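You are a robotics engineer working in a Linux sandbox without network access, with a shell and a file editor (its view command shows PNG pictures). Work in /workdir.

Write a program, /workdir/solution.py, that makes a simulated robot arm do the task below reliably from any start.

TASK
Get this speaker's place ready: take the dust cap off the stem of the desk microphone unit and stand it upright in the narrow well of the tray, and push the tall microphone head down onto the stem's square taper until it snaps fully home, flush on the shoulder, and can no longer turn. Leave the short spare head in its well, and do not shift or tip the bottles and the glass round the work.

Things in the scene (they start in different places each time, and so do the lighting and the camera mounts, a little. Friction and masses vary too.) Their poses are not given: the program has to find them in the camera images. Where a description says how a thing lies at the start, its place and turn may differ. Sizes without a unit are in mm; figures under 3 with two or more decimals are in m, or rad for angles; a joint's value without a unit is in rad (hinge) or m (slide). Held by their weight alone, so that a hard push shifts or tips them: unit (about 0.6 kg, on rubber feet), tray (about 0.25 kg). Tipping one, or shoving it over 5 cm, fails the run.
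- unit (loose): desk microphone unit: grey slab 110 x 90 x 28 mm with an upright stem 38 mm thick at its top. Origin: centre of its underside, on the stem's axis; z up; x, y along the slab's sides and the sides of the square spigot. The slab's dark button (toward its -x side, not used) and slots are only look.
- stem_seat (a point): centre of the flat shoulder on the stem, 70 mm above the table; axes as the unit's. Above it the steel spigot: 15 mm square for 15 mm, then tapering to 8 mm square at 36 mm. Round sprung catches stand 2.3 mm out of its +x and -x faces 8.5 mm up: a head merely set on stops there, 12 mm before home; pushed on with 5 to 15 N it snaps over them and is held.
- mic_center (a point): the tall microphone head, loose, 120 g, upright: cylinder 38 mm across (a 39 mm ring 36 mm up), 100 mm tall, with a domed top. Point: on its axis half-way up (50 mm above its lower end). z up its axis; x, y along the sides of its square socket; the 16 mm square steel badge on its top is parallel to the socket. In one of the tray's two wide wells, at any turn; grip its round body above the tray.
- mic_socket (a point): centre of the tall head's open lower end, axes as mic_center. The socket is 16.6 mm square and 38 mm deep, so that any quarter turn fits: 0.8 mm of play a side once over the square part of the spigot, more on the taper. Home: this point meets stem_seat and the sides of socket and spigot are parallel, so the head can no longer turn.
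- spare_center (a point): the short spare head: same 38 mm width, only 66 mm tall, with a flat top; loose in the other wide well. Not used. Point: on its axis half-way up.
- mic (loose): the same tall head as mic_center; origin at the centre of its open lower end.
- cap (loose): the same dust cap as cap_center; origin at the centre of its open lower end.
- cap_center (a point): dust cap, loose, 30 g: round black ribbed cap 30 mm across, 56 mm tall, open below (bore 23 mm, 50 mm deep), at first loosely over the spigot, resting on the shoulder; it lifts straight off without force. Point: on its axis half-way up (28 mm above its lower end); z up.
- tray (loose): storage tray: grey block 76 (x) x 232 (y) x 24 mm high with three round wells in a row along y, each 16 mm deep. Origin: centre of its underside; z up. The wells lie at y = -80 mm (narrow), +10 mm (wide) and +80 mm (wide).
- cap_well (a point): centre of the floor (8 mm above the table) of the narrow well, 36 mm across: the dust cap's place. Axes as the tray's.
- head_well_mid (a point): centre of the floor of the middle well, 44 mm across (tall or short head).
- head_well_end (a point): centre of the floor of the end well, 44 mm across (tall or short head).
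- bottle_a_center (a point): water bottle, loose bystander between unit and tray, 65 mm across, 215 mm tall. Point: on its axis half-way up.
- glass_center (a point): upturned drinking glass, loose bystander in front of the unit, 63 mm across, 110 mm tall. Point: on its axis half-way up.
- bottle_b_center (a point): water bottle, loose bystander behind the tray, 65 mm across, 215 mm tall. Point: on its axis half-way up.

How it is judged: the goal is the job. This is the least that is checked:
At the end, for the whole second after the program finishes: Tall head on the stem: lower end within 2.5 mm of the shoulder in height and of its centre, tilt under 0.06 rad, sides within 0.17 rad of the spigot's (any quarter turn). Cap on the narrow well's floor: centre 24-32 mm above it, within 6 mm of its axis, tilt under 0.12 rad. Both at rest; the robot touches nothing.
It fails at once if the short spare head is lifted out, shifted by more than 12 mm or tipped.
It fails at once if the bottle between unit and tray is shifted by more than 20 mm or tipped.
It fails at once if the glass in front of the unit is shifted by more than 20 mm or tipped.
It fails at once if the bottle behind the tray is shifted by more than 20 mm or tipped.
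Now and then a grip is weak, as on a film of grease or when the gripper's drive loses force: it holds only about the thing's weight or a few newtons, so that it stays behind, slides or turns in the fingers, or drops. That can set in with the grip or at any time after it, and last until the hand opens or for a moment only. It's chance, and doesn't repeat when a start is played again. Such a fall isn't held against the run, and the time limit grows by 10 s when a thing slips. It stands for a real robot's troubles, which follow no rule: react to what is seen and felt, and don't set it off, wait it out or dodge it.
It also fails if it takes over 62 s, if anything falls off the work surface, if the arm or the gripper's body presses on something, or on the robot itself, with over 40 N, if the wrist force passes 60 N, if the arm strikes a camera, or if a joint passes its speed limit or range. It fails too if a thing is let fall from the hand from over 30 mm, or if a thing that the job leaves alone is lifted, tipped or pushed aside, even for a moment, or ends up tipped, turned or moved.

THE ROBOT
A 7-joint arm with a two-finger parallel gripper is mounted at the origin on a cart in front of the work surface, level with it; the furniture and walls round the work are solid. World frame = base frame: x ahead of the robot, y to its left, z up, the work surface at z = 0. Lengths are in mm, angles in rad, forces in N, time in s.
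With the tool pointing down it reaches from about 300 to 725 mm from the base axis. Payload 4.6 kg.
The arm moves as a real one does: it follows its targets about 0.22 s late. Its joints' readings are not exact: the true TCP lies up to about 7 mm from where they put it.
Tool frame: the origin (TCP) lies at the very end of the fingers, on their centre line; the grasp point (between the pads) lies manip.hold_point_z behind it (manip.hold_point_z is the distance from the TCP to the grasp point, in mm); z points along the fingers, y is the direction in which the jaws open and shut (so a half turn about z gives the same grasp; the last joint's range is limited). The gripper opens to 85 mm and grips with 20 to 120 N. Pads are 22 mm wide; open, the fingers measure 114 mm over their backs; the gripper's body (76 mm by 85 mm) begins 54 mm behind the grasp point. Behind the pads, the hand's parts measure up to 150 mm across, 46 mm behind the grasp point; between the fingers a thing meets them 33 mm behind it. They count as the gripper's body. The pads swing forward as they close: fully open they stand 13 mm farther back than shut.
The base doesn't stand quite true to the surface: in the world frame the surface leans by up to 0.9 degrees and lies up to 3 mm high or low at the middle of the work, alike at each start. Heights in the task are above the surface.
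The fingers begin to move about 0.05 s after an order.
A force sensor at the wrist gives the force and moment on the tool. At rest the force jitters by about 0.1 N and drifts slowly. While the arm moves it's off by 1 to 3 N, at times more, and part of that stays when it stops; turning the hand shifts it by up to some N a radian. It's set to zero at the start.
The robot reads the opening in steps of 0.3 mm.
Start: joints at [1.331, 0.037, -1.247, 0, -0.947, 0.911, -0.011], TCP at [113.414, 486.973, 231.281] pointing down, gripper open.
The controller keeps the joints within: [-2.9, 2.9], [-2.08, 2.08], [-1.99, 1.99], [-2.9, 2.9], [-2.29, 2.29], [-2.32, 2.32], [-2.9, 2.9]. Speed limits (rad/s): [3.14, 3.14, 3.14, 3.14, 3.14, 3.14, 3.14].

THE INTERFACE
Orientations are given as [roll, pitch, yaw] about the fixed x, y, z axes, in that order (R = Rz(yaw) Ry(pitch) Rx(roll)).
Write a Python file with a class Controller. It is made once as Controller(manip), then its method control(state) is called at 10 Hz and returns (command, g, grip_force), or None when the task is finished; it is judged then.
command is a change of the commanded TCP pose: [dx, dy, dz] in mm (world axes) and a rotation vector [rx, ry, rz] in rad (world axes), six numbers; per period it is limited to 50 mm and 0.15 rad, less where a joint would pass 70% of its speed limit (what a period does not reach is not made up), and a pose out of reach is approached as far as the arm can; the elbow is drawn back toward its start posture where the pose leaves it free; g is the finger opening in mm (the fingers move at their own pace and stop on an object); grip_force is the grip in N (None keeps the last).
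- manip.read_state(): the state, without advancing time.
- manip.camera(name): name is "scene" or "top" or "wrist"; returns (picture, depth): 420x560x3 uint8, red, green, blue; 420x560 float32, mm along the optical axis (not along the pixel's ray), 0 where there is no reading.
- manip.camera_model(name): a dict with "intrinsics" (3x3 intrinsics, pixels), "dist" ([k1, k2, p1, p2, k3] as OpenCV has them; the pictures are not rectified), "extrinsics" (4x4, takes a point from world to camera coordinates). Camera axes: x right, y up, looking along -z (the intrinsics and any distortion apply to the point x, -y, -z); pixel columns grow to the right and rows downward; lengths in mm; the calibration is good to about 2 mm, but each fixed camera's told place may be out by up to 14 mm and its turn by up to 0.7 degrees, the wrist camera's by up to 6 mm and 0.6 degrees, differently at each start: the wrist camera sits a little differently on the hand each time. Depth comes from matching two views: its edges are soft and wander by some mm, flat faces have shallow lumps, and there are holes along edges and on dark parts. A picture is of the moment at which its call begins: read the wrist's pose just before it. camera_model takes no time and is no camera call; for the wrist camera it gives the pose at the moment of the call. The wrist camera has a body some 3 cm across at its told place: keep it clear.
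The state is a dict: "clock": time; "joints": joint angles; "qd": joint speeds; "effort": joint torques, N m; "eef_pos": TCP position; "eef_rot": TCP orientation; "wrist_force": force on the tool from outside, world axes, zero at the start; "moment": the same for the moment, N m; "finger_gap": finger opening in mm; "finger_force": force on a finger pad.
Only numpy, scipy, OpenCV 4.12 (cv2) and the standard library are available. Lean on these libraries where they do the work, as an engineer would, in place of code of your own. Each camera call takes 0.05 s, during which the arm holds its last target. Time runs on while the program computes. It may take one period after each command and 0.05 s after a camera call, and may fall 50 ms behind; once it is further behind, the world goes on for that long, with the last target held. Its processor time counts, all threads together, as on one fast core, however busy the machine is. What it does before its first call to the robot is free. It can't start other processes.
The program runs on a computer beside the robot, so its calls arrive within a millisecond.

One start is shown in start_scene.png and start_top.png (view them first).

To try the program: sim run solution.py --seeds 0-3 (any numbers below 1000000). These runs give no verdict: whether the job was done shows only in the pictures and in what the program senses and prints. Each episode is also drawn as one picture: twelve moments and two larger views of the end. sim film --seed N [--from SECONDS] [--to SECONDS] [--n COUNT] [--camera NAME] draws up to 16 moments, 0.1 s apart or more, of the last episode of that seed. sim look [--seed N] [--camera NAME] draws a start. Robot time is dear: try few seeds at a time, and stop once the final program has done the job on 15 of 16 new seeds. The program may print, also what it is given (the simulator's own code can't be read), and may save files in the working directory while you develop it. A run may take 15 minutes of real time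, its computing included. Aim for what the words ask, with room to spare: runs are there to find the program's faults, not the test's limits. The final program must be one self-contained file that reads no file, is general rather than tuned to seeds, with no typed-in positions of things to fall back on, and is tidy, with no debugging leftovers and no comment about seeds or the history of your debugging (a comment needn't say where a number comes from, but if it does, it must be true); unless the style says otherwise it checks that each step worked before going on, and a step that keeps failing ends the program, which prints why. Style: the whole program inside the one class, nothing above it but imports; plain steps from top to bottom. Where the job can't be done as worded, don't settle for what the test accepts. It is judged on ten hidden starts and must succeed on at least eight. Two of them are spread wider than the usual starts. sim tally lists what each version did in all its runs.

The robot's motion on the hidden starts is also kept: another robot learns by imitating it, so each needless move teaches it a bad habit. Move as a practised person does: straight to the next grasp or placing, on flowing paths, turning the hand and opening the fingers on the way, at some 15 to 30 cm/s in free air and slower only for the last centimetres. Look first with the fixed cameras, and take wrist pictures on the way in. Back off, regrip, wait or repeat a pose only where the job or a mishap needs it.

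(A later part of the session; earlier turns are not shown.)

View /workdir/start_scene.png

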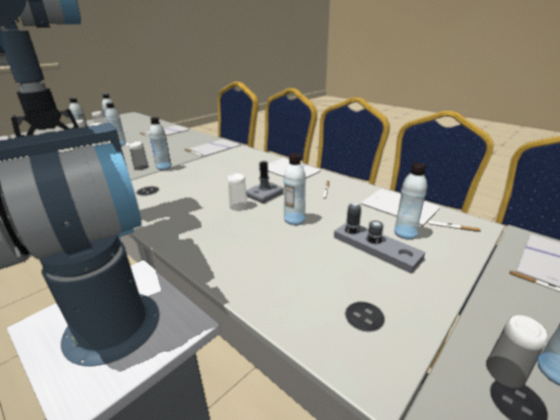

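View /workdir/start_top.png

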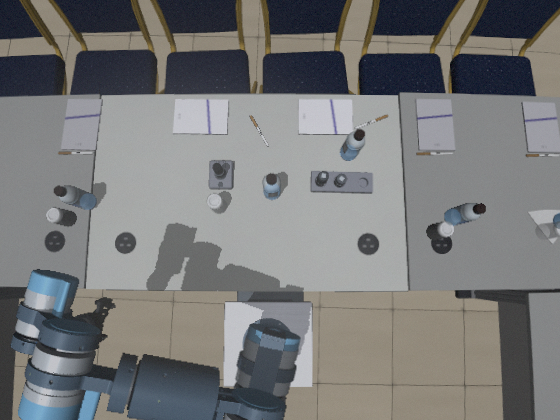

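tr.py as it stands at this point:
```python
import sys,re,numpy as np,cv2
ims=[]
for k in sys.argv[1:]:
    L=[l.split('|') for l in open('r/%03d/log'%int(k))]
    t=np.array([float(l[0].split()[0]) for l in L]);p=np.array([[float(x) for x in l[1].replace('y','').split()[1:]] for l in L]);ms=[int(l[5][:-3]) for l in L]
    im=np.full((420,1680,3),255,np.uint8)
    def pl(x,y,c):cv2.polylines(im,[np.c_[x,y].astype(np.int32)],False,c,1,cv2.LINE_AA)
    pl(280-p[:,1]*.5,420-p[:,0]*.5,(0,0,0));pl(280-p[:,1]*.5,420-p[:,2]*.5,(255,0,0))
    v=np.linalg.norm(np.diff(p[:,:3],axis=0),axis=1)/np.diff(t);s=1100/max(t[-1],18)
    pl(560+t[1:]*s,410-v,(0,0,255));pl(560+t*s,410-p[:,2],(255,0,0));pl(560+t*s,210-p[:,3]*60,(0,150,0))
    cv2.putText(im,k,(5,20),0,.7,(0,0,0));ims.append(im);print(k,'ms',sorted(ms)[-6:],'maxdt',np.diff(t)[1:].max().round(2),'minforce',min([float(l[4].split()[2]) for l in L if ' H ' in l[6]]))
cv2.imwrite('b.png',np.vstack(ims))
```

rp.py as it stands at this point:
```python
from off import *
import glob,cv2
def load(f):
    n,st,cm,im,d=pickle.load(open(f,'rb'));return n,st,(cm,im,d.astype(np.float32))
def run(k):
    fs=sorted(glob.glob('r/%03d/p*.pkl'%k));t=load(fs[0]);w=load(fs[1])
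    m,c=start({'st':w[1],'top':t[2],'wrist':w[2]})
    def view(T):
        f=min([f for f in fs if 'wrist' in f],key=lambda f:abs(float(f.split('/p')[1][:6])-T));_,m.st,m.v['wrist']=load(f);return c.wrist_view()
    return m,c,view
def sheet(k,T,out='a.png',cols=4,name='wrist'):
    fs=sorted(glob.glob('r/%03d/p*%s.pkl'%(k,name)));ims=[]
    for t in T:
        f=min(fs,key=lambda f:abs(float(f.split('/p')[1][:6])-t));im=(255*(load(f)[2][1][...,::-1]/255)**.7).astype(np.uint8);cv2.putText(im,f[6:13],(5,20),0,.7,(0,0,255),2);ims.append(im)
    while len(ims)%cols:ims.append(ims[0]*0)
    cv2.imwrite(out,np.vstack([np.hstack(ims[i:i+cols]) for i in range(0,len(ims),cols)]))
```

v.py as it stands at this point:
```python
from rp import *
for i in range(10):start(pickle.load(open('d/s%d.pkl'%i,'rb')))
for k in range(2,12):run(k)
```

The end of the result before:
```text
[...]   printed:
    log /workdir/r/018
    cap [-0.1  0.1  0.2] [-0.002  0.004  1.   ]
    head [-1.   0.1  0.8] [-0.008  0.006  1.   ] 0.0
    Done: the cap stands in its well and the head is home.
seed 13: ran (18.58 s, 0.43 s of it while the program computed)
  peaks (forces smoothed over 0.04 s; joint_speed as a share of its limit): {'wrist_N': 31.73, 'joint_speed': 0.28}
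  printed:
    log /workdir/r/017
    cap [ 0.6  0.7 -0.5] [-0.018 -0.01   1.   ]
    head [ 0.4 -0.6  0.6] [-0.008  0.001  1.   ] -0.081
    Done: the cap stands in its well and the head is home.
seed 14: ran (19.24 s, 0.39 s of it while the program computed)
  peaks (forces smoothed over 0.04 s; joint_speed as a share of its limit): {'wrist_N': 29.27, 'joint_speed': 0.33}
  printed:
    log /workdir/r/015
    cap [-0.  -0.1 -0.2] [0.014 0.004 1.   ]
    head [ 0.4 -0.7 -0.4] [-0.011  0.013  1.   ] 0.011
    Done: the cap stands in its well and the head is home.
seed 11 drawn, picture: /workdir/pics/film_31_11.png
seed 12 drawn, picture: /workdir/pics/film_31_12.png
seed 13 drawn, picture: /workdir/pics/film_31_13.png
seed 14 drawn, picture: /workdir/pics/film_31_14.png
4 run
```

```bash
cd /workdir; python3 tr.py 15 16 17 18; grep -E "pick|push" r/017/log | awk '$1>8' | sed 's/transfe.//; s/| t .*| F/F/; s/ T .* h / h /; s/ J.*//' | cut -c1-200; python3 -c "
from rp import *
import re
L=[l for l in open('r/017/log') if 'push' in l];a=float(L[0].split()[0]);b=float(L[-1].split()[0])
sheet(17,(a-1.5,a-.8,a,a+2,b-1.5,b+.2),cols=3)"
```

View /workdir/a.png

View /workdir/b.png

```text
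15 ms [83, 87, 89, 212, 228, 947] maxdt 0.23 minforce 29.0
16 ms [80, 82, 84, 85, 97, 844] maxdt 0.15 minforce 30.0
17 ms [77, 81, 87, 92, 101, 851] maxdt 0.2 minforce 15.0
18 ms [71, 75, 77, 83, 85, 402] maxdt 0.2 minforce 29.0
8.58 pick/travel | p 420.8 164.1 39.4 y 1.00 F 0.6 0.8 0.2 | g 49.7 0 | 70ms |  U 413.4 -222.5 5.9 2.911 h 454.8 245.8 112.7 None
8.78 pick/travel | p 420.8 164.1 39.3 y 1.00 F 0.4 0.7 0.3 | g 57.9 0 | 29ms |  U 413.4 -222.5 5.9 2.911 h 454.8 245.9 112.6 None
8.93 pick/travel | p 420.6 164.0 43.9 y 1.00 F -0.5 1.1 -1.1 | g 60.1 0 | 29ms |  U 413.4 -222.5 5.9 2.911 h 454.9 246.1 112.6 None
9.08 pick/travel | p 420.7 164.2 60.1 y 1.00 F 0.3 0.4 -0.6 | g 60.1 0 | 56ms |  U 413.4 -222.5 5.9 2.911 h 454.1 246.8 113.1 1.233
9.23 pick/travel | p 419.2 167.3 88.0 y 1.01 F 0.8 -0.3 -0.5 | g 60.1 0 | 57ms |  U 413.4 -222.5 5.9 2.911 h 454.5 247.0 113.1 1.233
9.38 pick/travel | p 411.9 179.4 119.7 y 1.07 F -0.5 0.1 0.3 | g 60.1 0 | 53ms |  U 413.4 -222.5 5.9 2.911 h 454.7 247.1 113.3 1.232
9.53 pick/travel | p 402.0 198.5 145.7 y 1.16 F -0.1 -1.4 1.0 | g 60.1 0 | 92ms |  U 413.4 -222.5 5.9 2.911 h 454.9 247.5 113.5 1.232
9.68 pick/travel | p 399.0 217.4 160.9 y 1.27 F -0.8 0.4 0.9 | g 60.1 0 | 64ms |  U 413.4 -222.5 5.9 2.911 h 454.9 247.2 113.5 1.233
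9.83 pick/travel | p 412.0 232.4 164.4 y 1.40 F -0.2 1.1 0.8 | g 60.1 0 | 65ms |  U 413.4 -222.5 5.9 2.911 h 455.3 247.9 113.2 1.234
9.98 pick/travel | p 433.0 242.1 158.4 y 1.51 F 0.4 0.3 0.7 | g 60.1 0 | 53ms |  U 413.4 -222.5 5.9 2.911 h 455.3 247.8 112.8 1.231
10.13 pick/travel | p 446.8 246.2 143.0 y 1.57 F -0.0 -0.8 -0.6 | g 60.1 0 | 56ms |  U 413.4 -222.5 5.9 2.911 h 455.2 247.5 112.7 1.236
10.28 pick/travel | p 453.3 247.9 123.9 y 1.59 F -0.2 -0.6 1.0 | g 60.1 0 | 77ms |  U 413.4 -222.5 5.9 2.911 h 455.3 247.2 112.7 1.232
10.43 pick/travel | p 454.7 247.8 105.5 y 1.60 F 0.0 -0.6 -0.4 | g 60.1 0 | 62ms |  U 413.4 -222.5 5.9 2.911 h 455.3 246.9 112.7 1.232
10.58 pick/travel | p 455.2 247.6 91.6 y 1.60 F 0.0 -0.6 0.1 | g 60.1 0 | 60ms |  U 413.4 -222.5 5.9 2.911 h 455.1 247.0 112.5 1.232
10.73 pick/grip/settle | p 455.3 247.3 82.5 y 1.60 F 0.2 -0.1 -0.2 | g 60.1 0 | 0ms |  U 413.4 -222.5 5.9 2.911 h 455.1 247.0 112.5 1.232
10.83 pick/grip/settle | p 455.3 247.2 79.1 y 1.60 F 0.2 -0.3 -0.4 | g 60.1 0 | 0ms |  U 413.4 -222.5 5.9 2.911 h 455.1 247.0 112.5 1.232
10.93 pick/grip/wait_fo | p 455.3 247.1 77.3 y 1.60 F 0.3 -0.3 0.1 | g 60.1 0 | 0ms |  U 413.4 -222.5 5.9 2.911 h 455.1 247.0 112.5 1.232
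11.03 pick/grip/wait_fo | p 455.3 247.1 76.5 y 1.60 F 0.2 -0.3 -0.0 | g 54.2 0 | 0ms |  U 413.4 -222.5 5.9 2.911 h 455.1 247.0 112.5 1.232
11.13 pick/grip/wait_fo | p 455.3 247.1 76.1 y 1.60 F 0.3 -0.5 -0.1 | g 39.2 0 | 0ms |  U 413.4 -222.5 5.9 2.911 h 455.1 247.0 112.5 1.232
11.23 pick/grip/wait_fo | p 455.3 247.2 76.2 y 1.60 F -2.9 -1.0 18.7 | g 36.8 36 | 0ms |  U 413.4 -222.5 5.9 2.911 h 455.1 247.0 112.5 1.232
11.33 push_he/travel | p 455.3 247.2 76.2 y 1.60 F -3.0 -0.8 18.7 | g 36.8 36 | 61ms | H -0.2 -0.1 -36.4 ax -0.009 -0.007 ht -0.368 U 413.4 -222.5 5.9 2.911 h 455.2 247.0 112.6 1.232
11.48 push_he/travel | p 455.4 247.2 76.2 y 1.60 F -3.4 -1.0 15.4 | g 36.8 36 | 53ms | H -0.1 -0.3 -36.4 ax -0.007 -0.010 ht -0.368 U 413.4 -222.5 5.9 2.911 h 455.1 247.1 112.6 1.232
11.63 push_he/travel | p 455.1 247.1 80.1 y 1.60 F -0.1 -0.8 -2.7 | g 36.6 38 | 62ms | H -0.1 -0.3 -36.3 ax -0.006 -0.009 ht -0.368 U 413.4 -222.5 5.9 2.911 h 454.9 247.0 116.3 1.232
11.78 push_he/travel | p 455.2 247.1 96.4 y 1.60 F -0.3 0.4 -1.9 | g 36.6 38 | 57ms | H -0.1 -0.2 -36.3 ax -0.006 -0.010 ht -0.368 U 413.4 -222.5 5.9 2.911 h 455.0 246.9 132.7 1.232
11.93 push_he/travel | p 454.4 244.2 123.3 y 1.60 F 1.4 0.6 -1.6 | g 36.6 38 | 50ms | H -0.1 -0.1 -36.3 ax -0.006 -0.009 ht -0.358 U 413.4 -222.5 5.9 2.911 h 454.2 244.1 159.6 1.243
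12.08 push_he/travel | p 448.7 229.4 153.0 y 1.60 F 0.4 0.2 -1.3 | g 36.6 38 | 54ms | H -0.1 -0.1 -36.2 ax -0.006 -0.008 ht -0.358 U 413.4 -222.5 5.9 2.911 h 448.6 229.3 189.3 1.243
12.23 push_he/travel | p 439.7 204.0 179.8 y 1.61 F -0.0 0.6 -0.5 | g 36.6 38 | 56ms | H -0.2 -0.2 -36.3 ax -0.006 -0.005 ht -0.358 U 413.4 -222.5 5.9 2.911 h 439.5 203.8 216.0 1.243
12.38 push_he/travel | p 428.1 172.1 200.2 y 1.61 F 0.1 -0.1 -1.0 | g 36.6 38 | 50ms | H -0.1 -0.2 -36.2 ax -0.004 -0.009 ht -0.359 U 413.4 -222.5 5.9 2.911 h 427.8 171.9 236.5 1.255
12.53 push_he/travel | p 416.3 137.1 216.1 y 1.62 F 0.3 -0.3 -1.1 | g 36.6 38 | 52ms | H -0.1 -0.0 -36.2 ax -0.004 -0.007 ht -0.359 U 413.4 -222.5 5.9 2.911 h 416.2 137.0 252.3 1.255
12.68 push_he/travel | p 405.5 100.3 228.3 y 1.63 F -0.0 -0.1 -0.8 | g 36.6 38 | 56ms | H -0.1 -0.1 -36.3 ax -0.005 -0.008 ht -0.359 U 413.4 -222.5 5.9 2.911 h 405.3 100.1 264.6 1.255
12.83 push_he/travel | p 396.6 62.0 237.0 y 1.63 F 0.6 0.9 -1.4 | g 36.6 38 | 56ms | H -0.1 -0.2 -36.3 ax -0.006 -0.010 ht -0.359 U 413.4 -222.5 5.9 2.911 h 396.3 61.9 273.2 1.255
12.98 push_he/travel | p 390.8 22.7 241.9 y 1.64 F -0.1 1.2 -0.4 | g 36.6 38 | 58ms | H -0.1 -0.2 -36.3 ax -0.005 -0.010 ht -0.359 U 413.4 -222.5 5.9 2.911 h 390.5 22.6 278.2 1.255
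13.13 push_he/travel | p 388.4 -17.1 243.4 y 1.65 F 0.7 -0.6 -0.8 | g 36.6 38 | 50ms | H -0.2 -0.3 -36.3 ax -0.005 -0.012 ht -0.359 U 413.4 -222.5 5.9 2.911 h 388.0 -17.3 279.7 1.255
13.28 push_he/travel | p 388.3 -56.9 242.3 y 1.66 F -0.2 -0.2 -0.8 | g 36.6 38 | 72ms | H -0.3 -0.1 -36.4 ax -0.008 -0.010 ht -0.359 U 413.4 -222.5 5.9 2.911 h 388.2 -57.2 278.6 1.255
13.43 push_he/travel | p 391.8 -95.8 240.3 y 1.67 F -0.3 -1.1 -1.8 | g 36.6 38 | 70ms | H -0.3 -0.1 -36.3 ax -0.008 -0.007 ht -0.359 U 413.4 -222.5 5.9 2.911 h 391.8 -96.1 276.6 1.255
13.58 push_he/travel | p 396.4 -131.7 237.2 y 1.68 F -0.2 -0.4 -2.3 | g 36.6 38 | 87ms | H -0.2 -0.0 -36.3 ax -0.007 -0.007 ht -0.359 U 412.0 -221.9 6.2 2.904 h 396.4 -131.9 273.5 1.255
13.73 push_he/travel | p 401.4 -163.3 233.0 y 1.69 F 0.9 -0.4 -0.6 | g 36.6 38 | 62ms | H -0.3 -0.4 -36.3 ax -0.011 -0.010 ht -0.359 U 412.6 -221.5 6.3 2.907 h 401.0 -163.6 269.3 1.255
13.88 push_he/travel | p 405.6 -189.7 227.1 y 1.69 F 0.2 -0.8 -0.4 | g 36.6 38 | 81ms | H -0.2 -0.1 -36.3 ax -0.008 -0.010 ht -0.359 U 412.7 -221.4 6.3 2.908 h 405.5 -189.9 263.4 1.255
14.03 push_he/travel | p 409.0 -209.1 217.3 y 1.69 F 0.1 -0.7 -1.9 | g 36.6 38 | 77ms | H -0.2 -0.3 -36.3 ax -0.008 -0.012 ht -0.359 U 412.5 -221.7 6.2 2.906 h 408.8 -209.3 253.6 1.255
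14.18 push_he/travel | p 411.2 -217.9 204.5 y 1.69 F 0.2 -0.5 -1.3 | g 36.6 38 | 101ms | H -0.3 -0.0 -36.3 ax -0.010 -0.006 ht -0.359 U 412.2 -222.1 6.1 2.907 h 411.2 -218.2 240.8 1.255
14.33 push_he/press | p 411.4 -220.2 192.0 y 1.70 F 0.3 -0.9 -2.0 | g 36.6 38 | 55ms | H -0.2 -0.2 -36.2 ax -0.009 -0.010 ht -0.359 U 412.2 -222.1 6.1 2.907 h 411.2 -220.4 228.2 1.255
14.48 push_he/press | p 411.5 -221.0 185.2 y 1.70 F 0.2 -0.6 -1.5 | g 36.6 38 | 70ms | H -0.2 -0.4 -36.2 ax -0.009 -0.013 ht -0.359 U 412.2 -222.1 6.1 2.907 h 411.1 -221.3 221.4 1.255
14.63 push_he/press | p 411.7 -221.6 179.1 y 1.70 F 0.4 -0.8 -1.5 | g 36.6 38 | 69ms | H -0.3 -0.1 -36.2 ax -0.011 -0.009 ht -0.359 U 412.2 -222.1 6.1 2.907 h 411.6 -221.9 215.4 1.255
14.78 push_he/press | p 411.6 -221.9 172.5 y 1.70 F 0.5 -0.7 -1.5 | g 36.6 38 | 50ms | H -0.2 -0.2 -36.3 ax -0.008 -0.010 ht -0.359 U 412.2 -222.1 6.1 2.907 h 411.4 -222.1 208.8 1.255
14.93 push_he/press | p 411.6 -221.9 166.4 y 1.70 F 0.1 -0.9 -1.1 | g 36.6 38 | 69ms | H -0.1 -0.0 -36.3 ax -0.008 -0.008 ht -0.359 U 412.2 -222.1 6.1 2.907 h 411.6 -222.1 202.7 1.255
15.08 push_he/press | p 411.6 -222.0 161.0 y 1.70 F -0.4 -0.9 -1.1 | g 36.6 38 | 44ms | H -0.0 -0.2 -36.2 ax -0.006 -0.009 ht -0.359 U 412.2 -222.1 6.1 2.907 h 411.4 -222.0 197.2 1.255
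15.23 push_he/press | p 411.6 -222.0 156.3 y 1.70 F 0.2 -0.7 -1.2 | g 37.4 15 | 48ms | H -0.1 -0.2 -36.3 ax -0.006 -0.010 ht -0.359 U 412.2 -222.1 6.1 2.907 h 411.5 -222.1 192.6 1.255
15.38 push_he/press | p 411.9 -222.1 152.6 y 1.70 F -0.6 -0.5 5.5 | g 36.3 44 | 54ms | H 0.1 -0.1 -33.9 ax -0.002 -0.008 ht -0.359 U 412.2 -222.1 6.1 2.907 h 411.7 -222.0 186.5 1.255
15.53 push_he/press | p 411.7 -222.0 148.8 y 1.70 F 0.3 -0.5 -0.8 | g 36.3 44 | 63ms | H 0.1 -0.0 -33.9 ax 0.002 -0.005 ht -0.359 U 412.2 -222.1 6.1 2.907 h 411.6 -221.9 182.6 1.255
15.68 push_he/press | p 411.6 -221.9 145.5 y 1.70 F 0.8 -0.9 -2.2 | g 36.3 43 | 48ms | H 0.1 -0.1 -33.9 ax 0.003 -0.005 ht -0.359 U 412.2 -222.1 6.1 2.907 h 411.5 -221.8 179.4 1.255
15.83 push_he/press | p 411.6 -221.9 143.7 y 1.70 F 0.3 -0.8 -1.3 | g 36.3 43 | 0ms | H 0.1 -0.1 -33.9 ax 0.003 -0.005 ht -0.359 U 412.2 -222.1 6.1 2.907 h 411.5 -221.8 179.4 1.255
15.93 push_he/press | p 411.6 -222.0 142.7 y 1.70 F -0.5 -0.7 2.5 | g 36.3 44 | 0ms | H 0.1 -0.1 -33.9 ax 0.003 -0.005 ht -0.359 U 412.2 -222.1 6.1 2.907 h 411.5 -221.8 179.4 1.255
16.03 push_he/press | p 411.8 -222.2 142.5 y 1.70 F -3.7 0.6 22.5 | g 36.3 46 | 0ms | H 0.1 -0.1 -33.9 ax 0.003 -0.005 ht -0.359 U 412.2 -222.1 6.1 2.907 h 411.5 -221.8 179.4 1.255
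16.13 push_he/release/wait_fo | p 412.0 -222.4 142.5 y 1.70 F -6.0 1.3 32.3 | g 36.3 47 | 0ms |  U 412.2 -222.1 6.1 2.907 h 411.9 -222.2 176.3 1.255
16.23 push_he/release/wait_fo | p 412.0 -222.4 142.2 y 1.70 F 0.2 -0.8 -0.1 | g 42.2 0 | 0ms |  U 412.2 -222.1 6.1 2.907 h 411.9 -222.2 176.3 1.255
```

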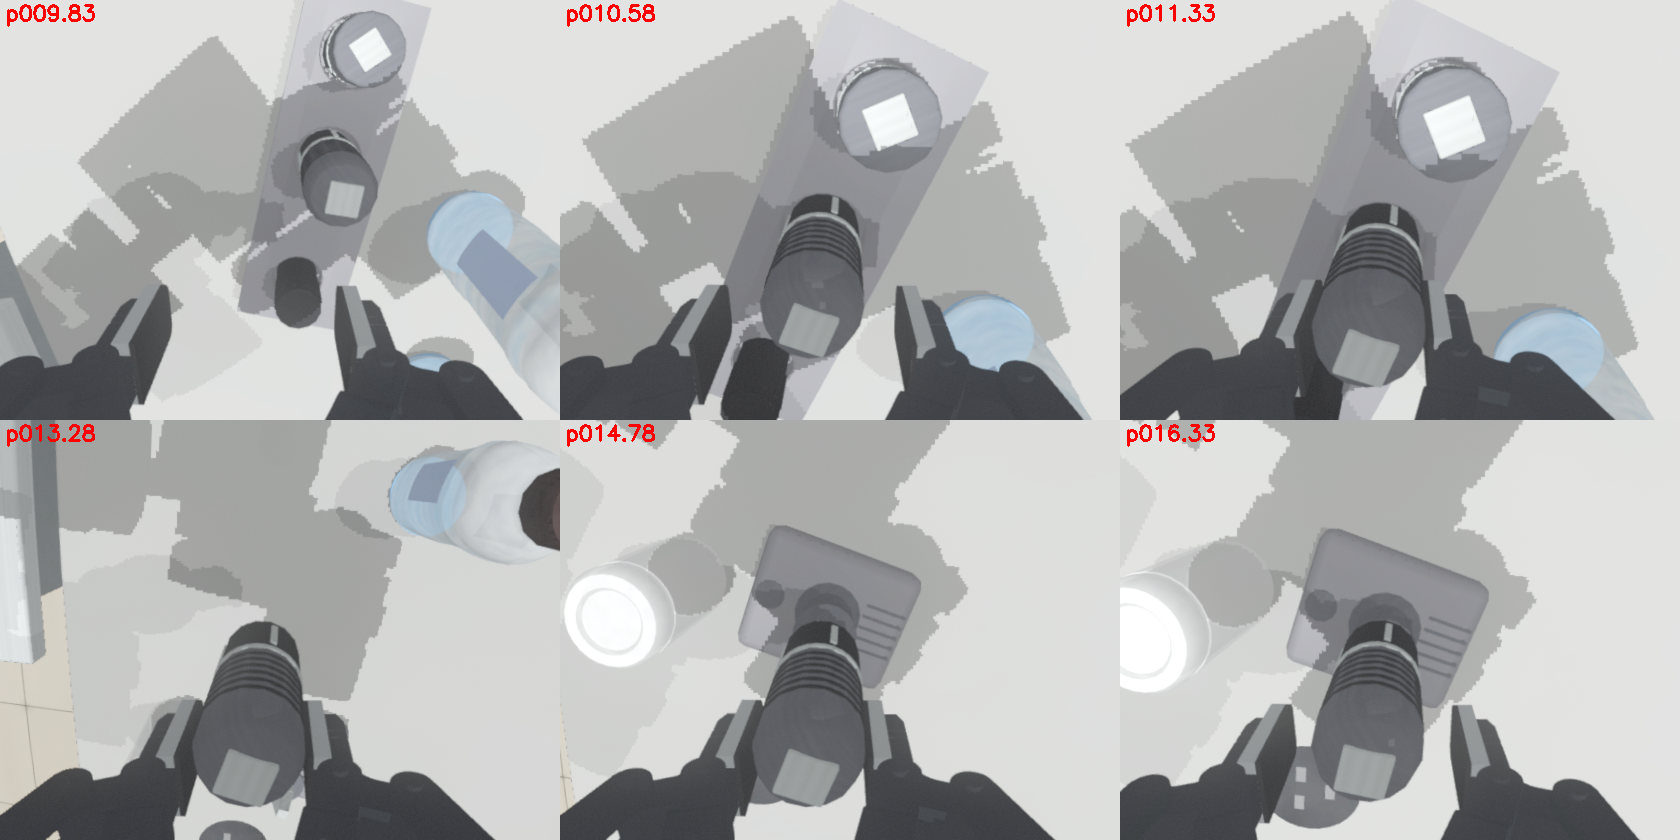

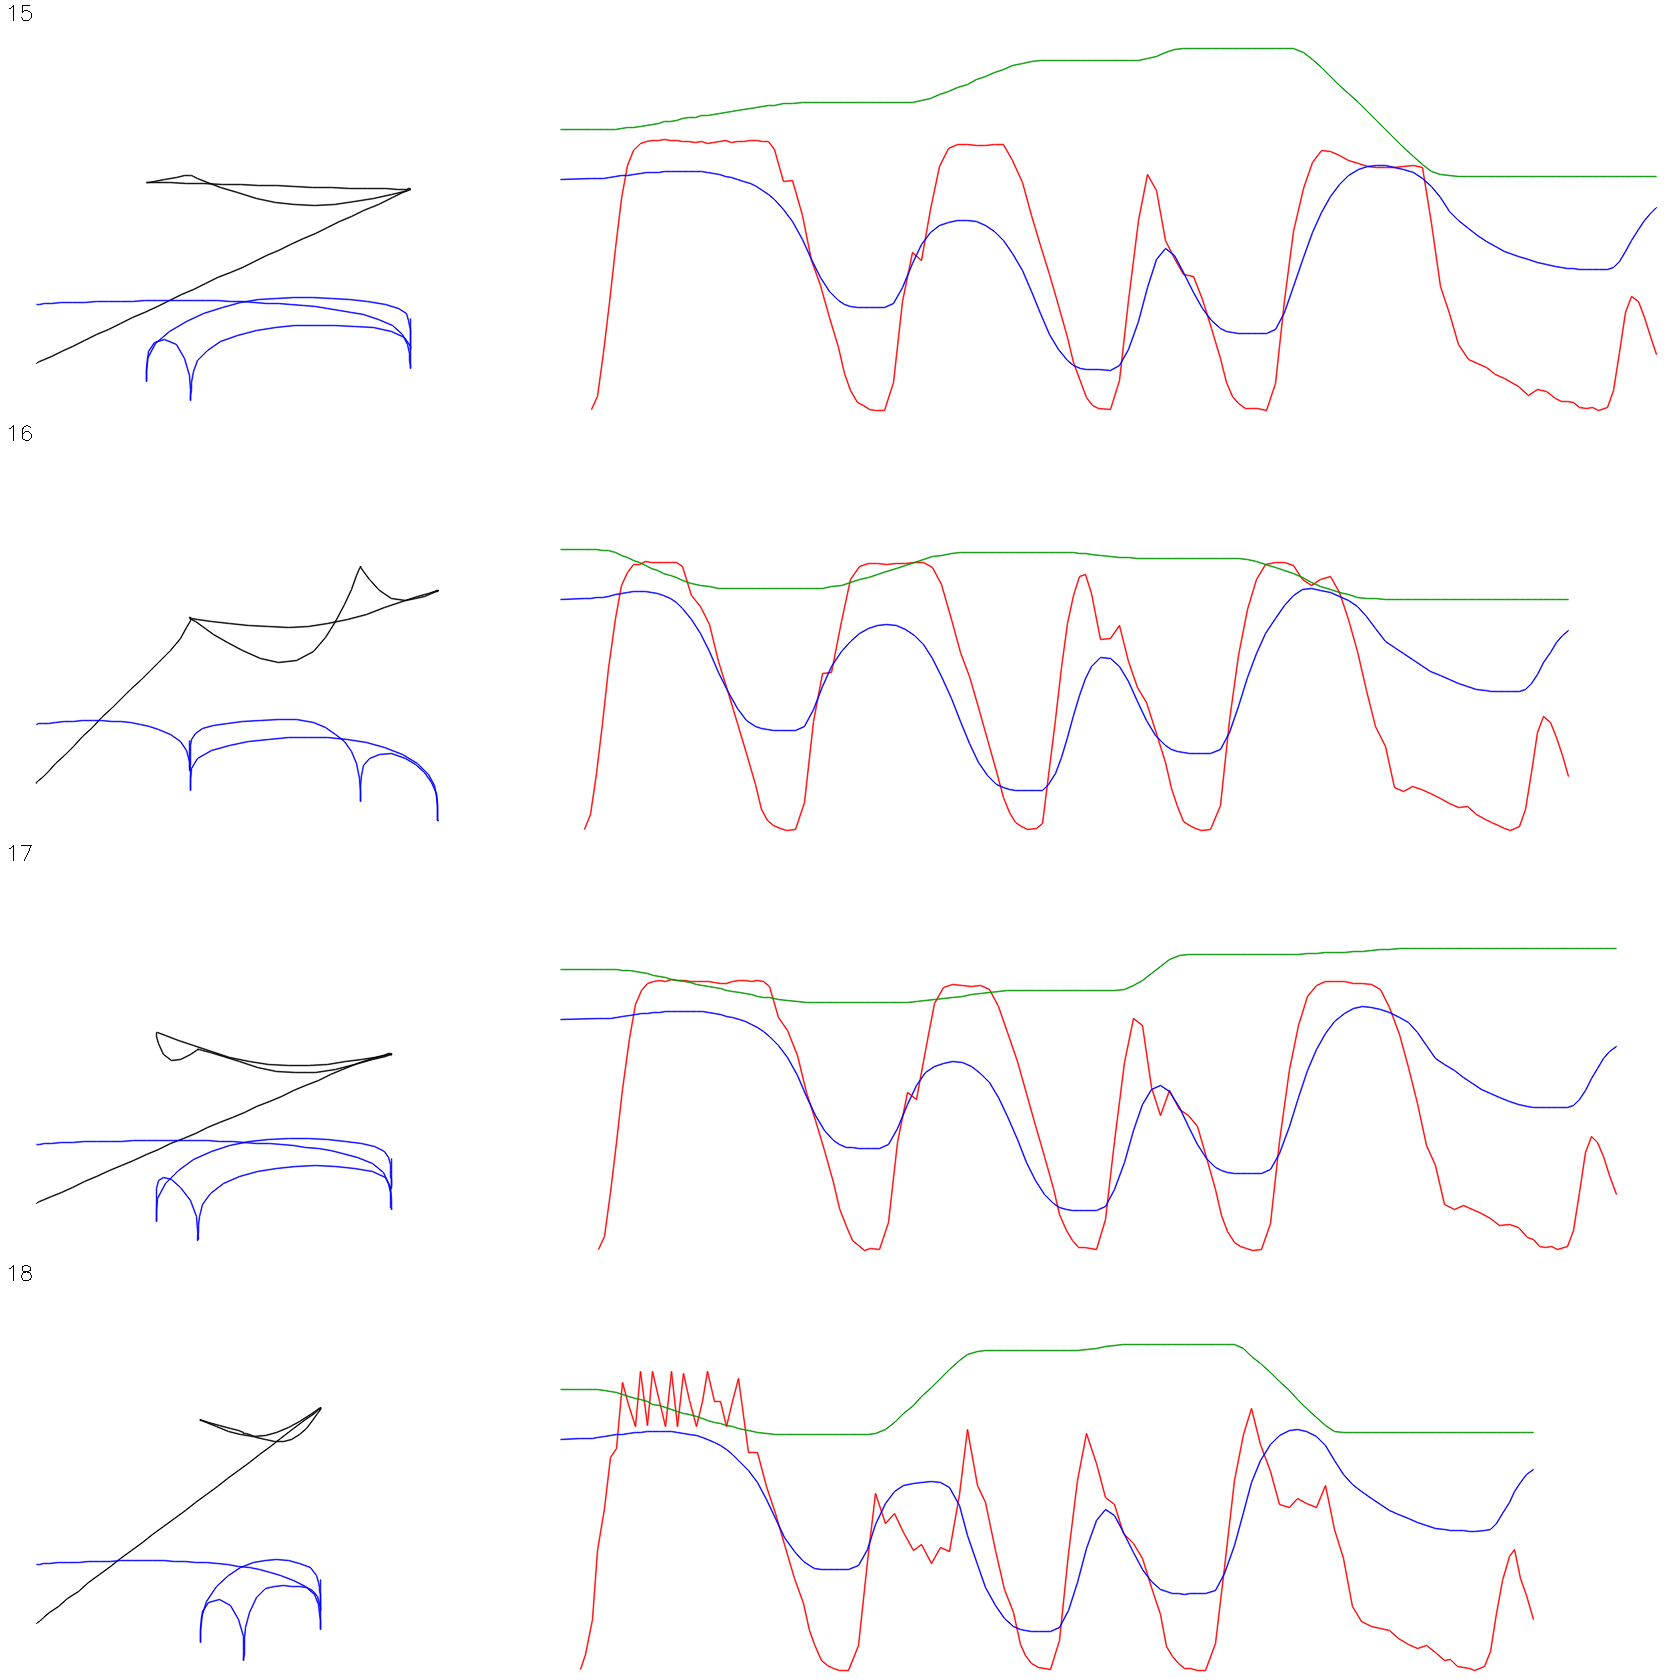

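```bash
cd /workdir; cat > v.py <<'E'
from rp import *
import re,io,contextlib
crops=[]
for k in (2,3,4,5,6,8,9,12,14,15,16,17,18):
    with contextlib.redirect_stdout(io.StringIO()): m,c,view=run(k)
    orig=c.match_edges;res=[]
    def me(*a):
        r=orig(*a);res.append(r);return r
    c.match_edges=me;out=[]
    L=[l for l in open('r/%03d/log'%k)];i0=[i for i,l in enumerate(L) if 'push' in l][0]
    for i in list(range(i0-16,i0-4,2))+list(range(i0,i0+24,4)):
        l=L[i];T=float(l.split()[0]);v=view(T);c.head.top=np.array([float(x) for x in re.search(r' h (\S+) (\S+) (\S+)',l).groups()]);c.head.turn=None
        n=len(res)
        f=c.fit_upright(v,c.head,v.up)
        if f is None: out.append('   --     ');continue
        c.head.top,c.head.axis=f;c.read_badge(v);x,sh=res[-1];yaw=np.arctan2(v.hand[1,0],v.hand[0,0])
        if i<=i0:y0=yaw
        out.append('%.2f/%.2f '%((x[3]-(yaw-y0))%(np.pi/2),sh))
        if i in(i0-10,i0+12):
            u=cv2.projectPoints(c.into(v.camera,f[0][None])*[1,-1,-1],np.zeros(3),np.zeros(3),v.model['intrinsics'],v.model['dist'])[0][0,0]
            crops.append(cv2.resize(cv2.getRectSubPix(v.picture[...,::-1].copy(),(110,110),tuple(map(float,u))),(220,220)))
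    print(k,''.join(out))
while len(crops)%7:crops.append(crops[0]*0)
cv2.imwrite('a.png',np.vstack([np.hstack(crops[i:i+7]) for i in range(0,len(crops),7)]))
E
OMP_NUM_THREADS=1 python3 v.py
```

View /workdir/a.png

```text
2 0.41/1.00 0.41/1.00 0.41/1.00 0.41/0.96 0.42/0.79 0.42/0.79 0.41/0.75 0.41/0.77 0.42/0.65 0.42/0.67 0.42/0.71 0.41/0.77 
3    --        --     0.89/1.00 0.89/0.98 0.89/1.00 0.89/0.90 0.89/0.94 0.89/0.92 0.89/0.88 0.89/0.92 0.89/0.90 0.89/0.88 
4 1.07/0.92 1.07/0.92 1.06/0.94 1.05/1.00 1.05/0.98 1.05/0.98 1.05/0.96 1.05/0.94 1.05/0.94 1.05/0.92 1.05/0.92 1.05/0.94 
5 0.66/0.48 0.66/0.96 0.66/0.98 0.66/0.96 0.66/0.88 0.66/0.94 0.66/0.88 0.65/0.81 0.65/0.79 0.65/0.79 0.66/0.79 0.66/0.81 
6 0.23/0.19 0.23/0.19 1.15/0.90 1.15/0.92 1.16/0.92 1.15/0.90 1.16/0.90 1.16/0.92 1.16/0.94 1.16/0.90 1.16/0.90 1.16/0.90 
8    --     1.53/0.23 0.19/0.94 0.18/0.92 0.18/0.90 0.18/0.81 0.18/0.79 0.19/0.79 0.19/0.79    --        --        --     
9 0.09/1.00 0.09/1.00 0.09/1.00 0.08/1.00 0.08/0.98 0.08/0.98 0.08/0.90 0.08/0.83 0.08/0.88 0.08/0.85 0.08/0.90 0.08/0.92 
12 1.35/0.92 1.35/0.92 1.36/0.92 1.36/1.00 1.36/0.98 1.36/0.96 1.37/0.90 1.36/0.90 1.36/0.90 1.36/0.90 1.37/0.92 1.36/0.88 
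14 0.78/1.00 0.79/1.00 0.78/1.00 0.78/0.98 0.79/0.88 0.79/0.88 0.80/0.81 0.79/0.85 0.80/0.81 0.79/0.79 0.79/0.77 0.79/0.79 
15    --     0.93/0.94 0.93/0.98 0.94/0.98 0.94/0.81 0.93/0.62 0.94/0.60 0.93/0.60 0.94/0.62 0.94/0.56 0.94/0.77 0.96/0.48 
16 0.19/0.83 0.19/0.83 0.21/0.85 0.22/0.71 0.22/0.92 0.22/0.88 0.22/0.92 0.22/0.94 0.22/0.88 0.22/0.88 0.22/0.92 0.22/0.88 
17 1.23/0.85 1.23/1.00 1.23/0.98 1.24/0.98 1.23/0.81 1.23/0.71 1.24/0.62 1.25/0.73 1.24/0.65 1.24/0.62 1.25/0.62 1.24/0.60 
18    --     1.17/1.00 1.17/1.00 1.17/1.00 1.18/0.94 1.18/0.90 1.17/0.94 1.17/0.94 1.18/0.90 1.17/0.90 1.17/0.88 1.17/0.88
```

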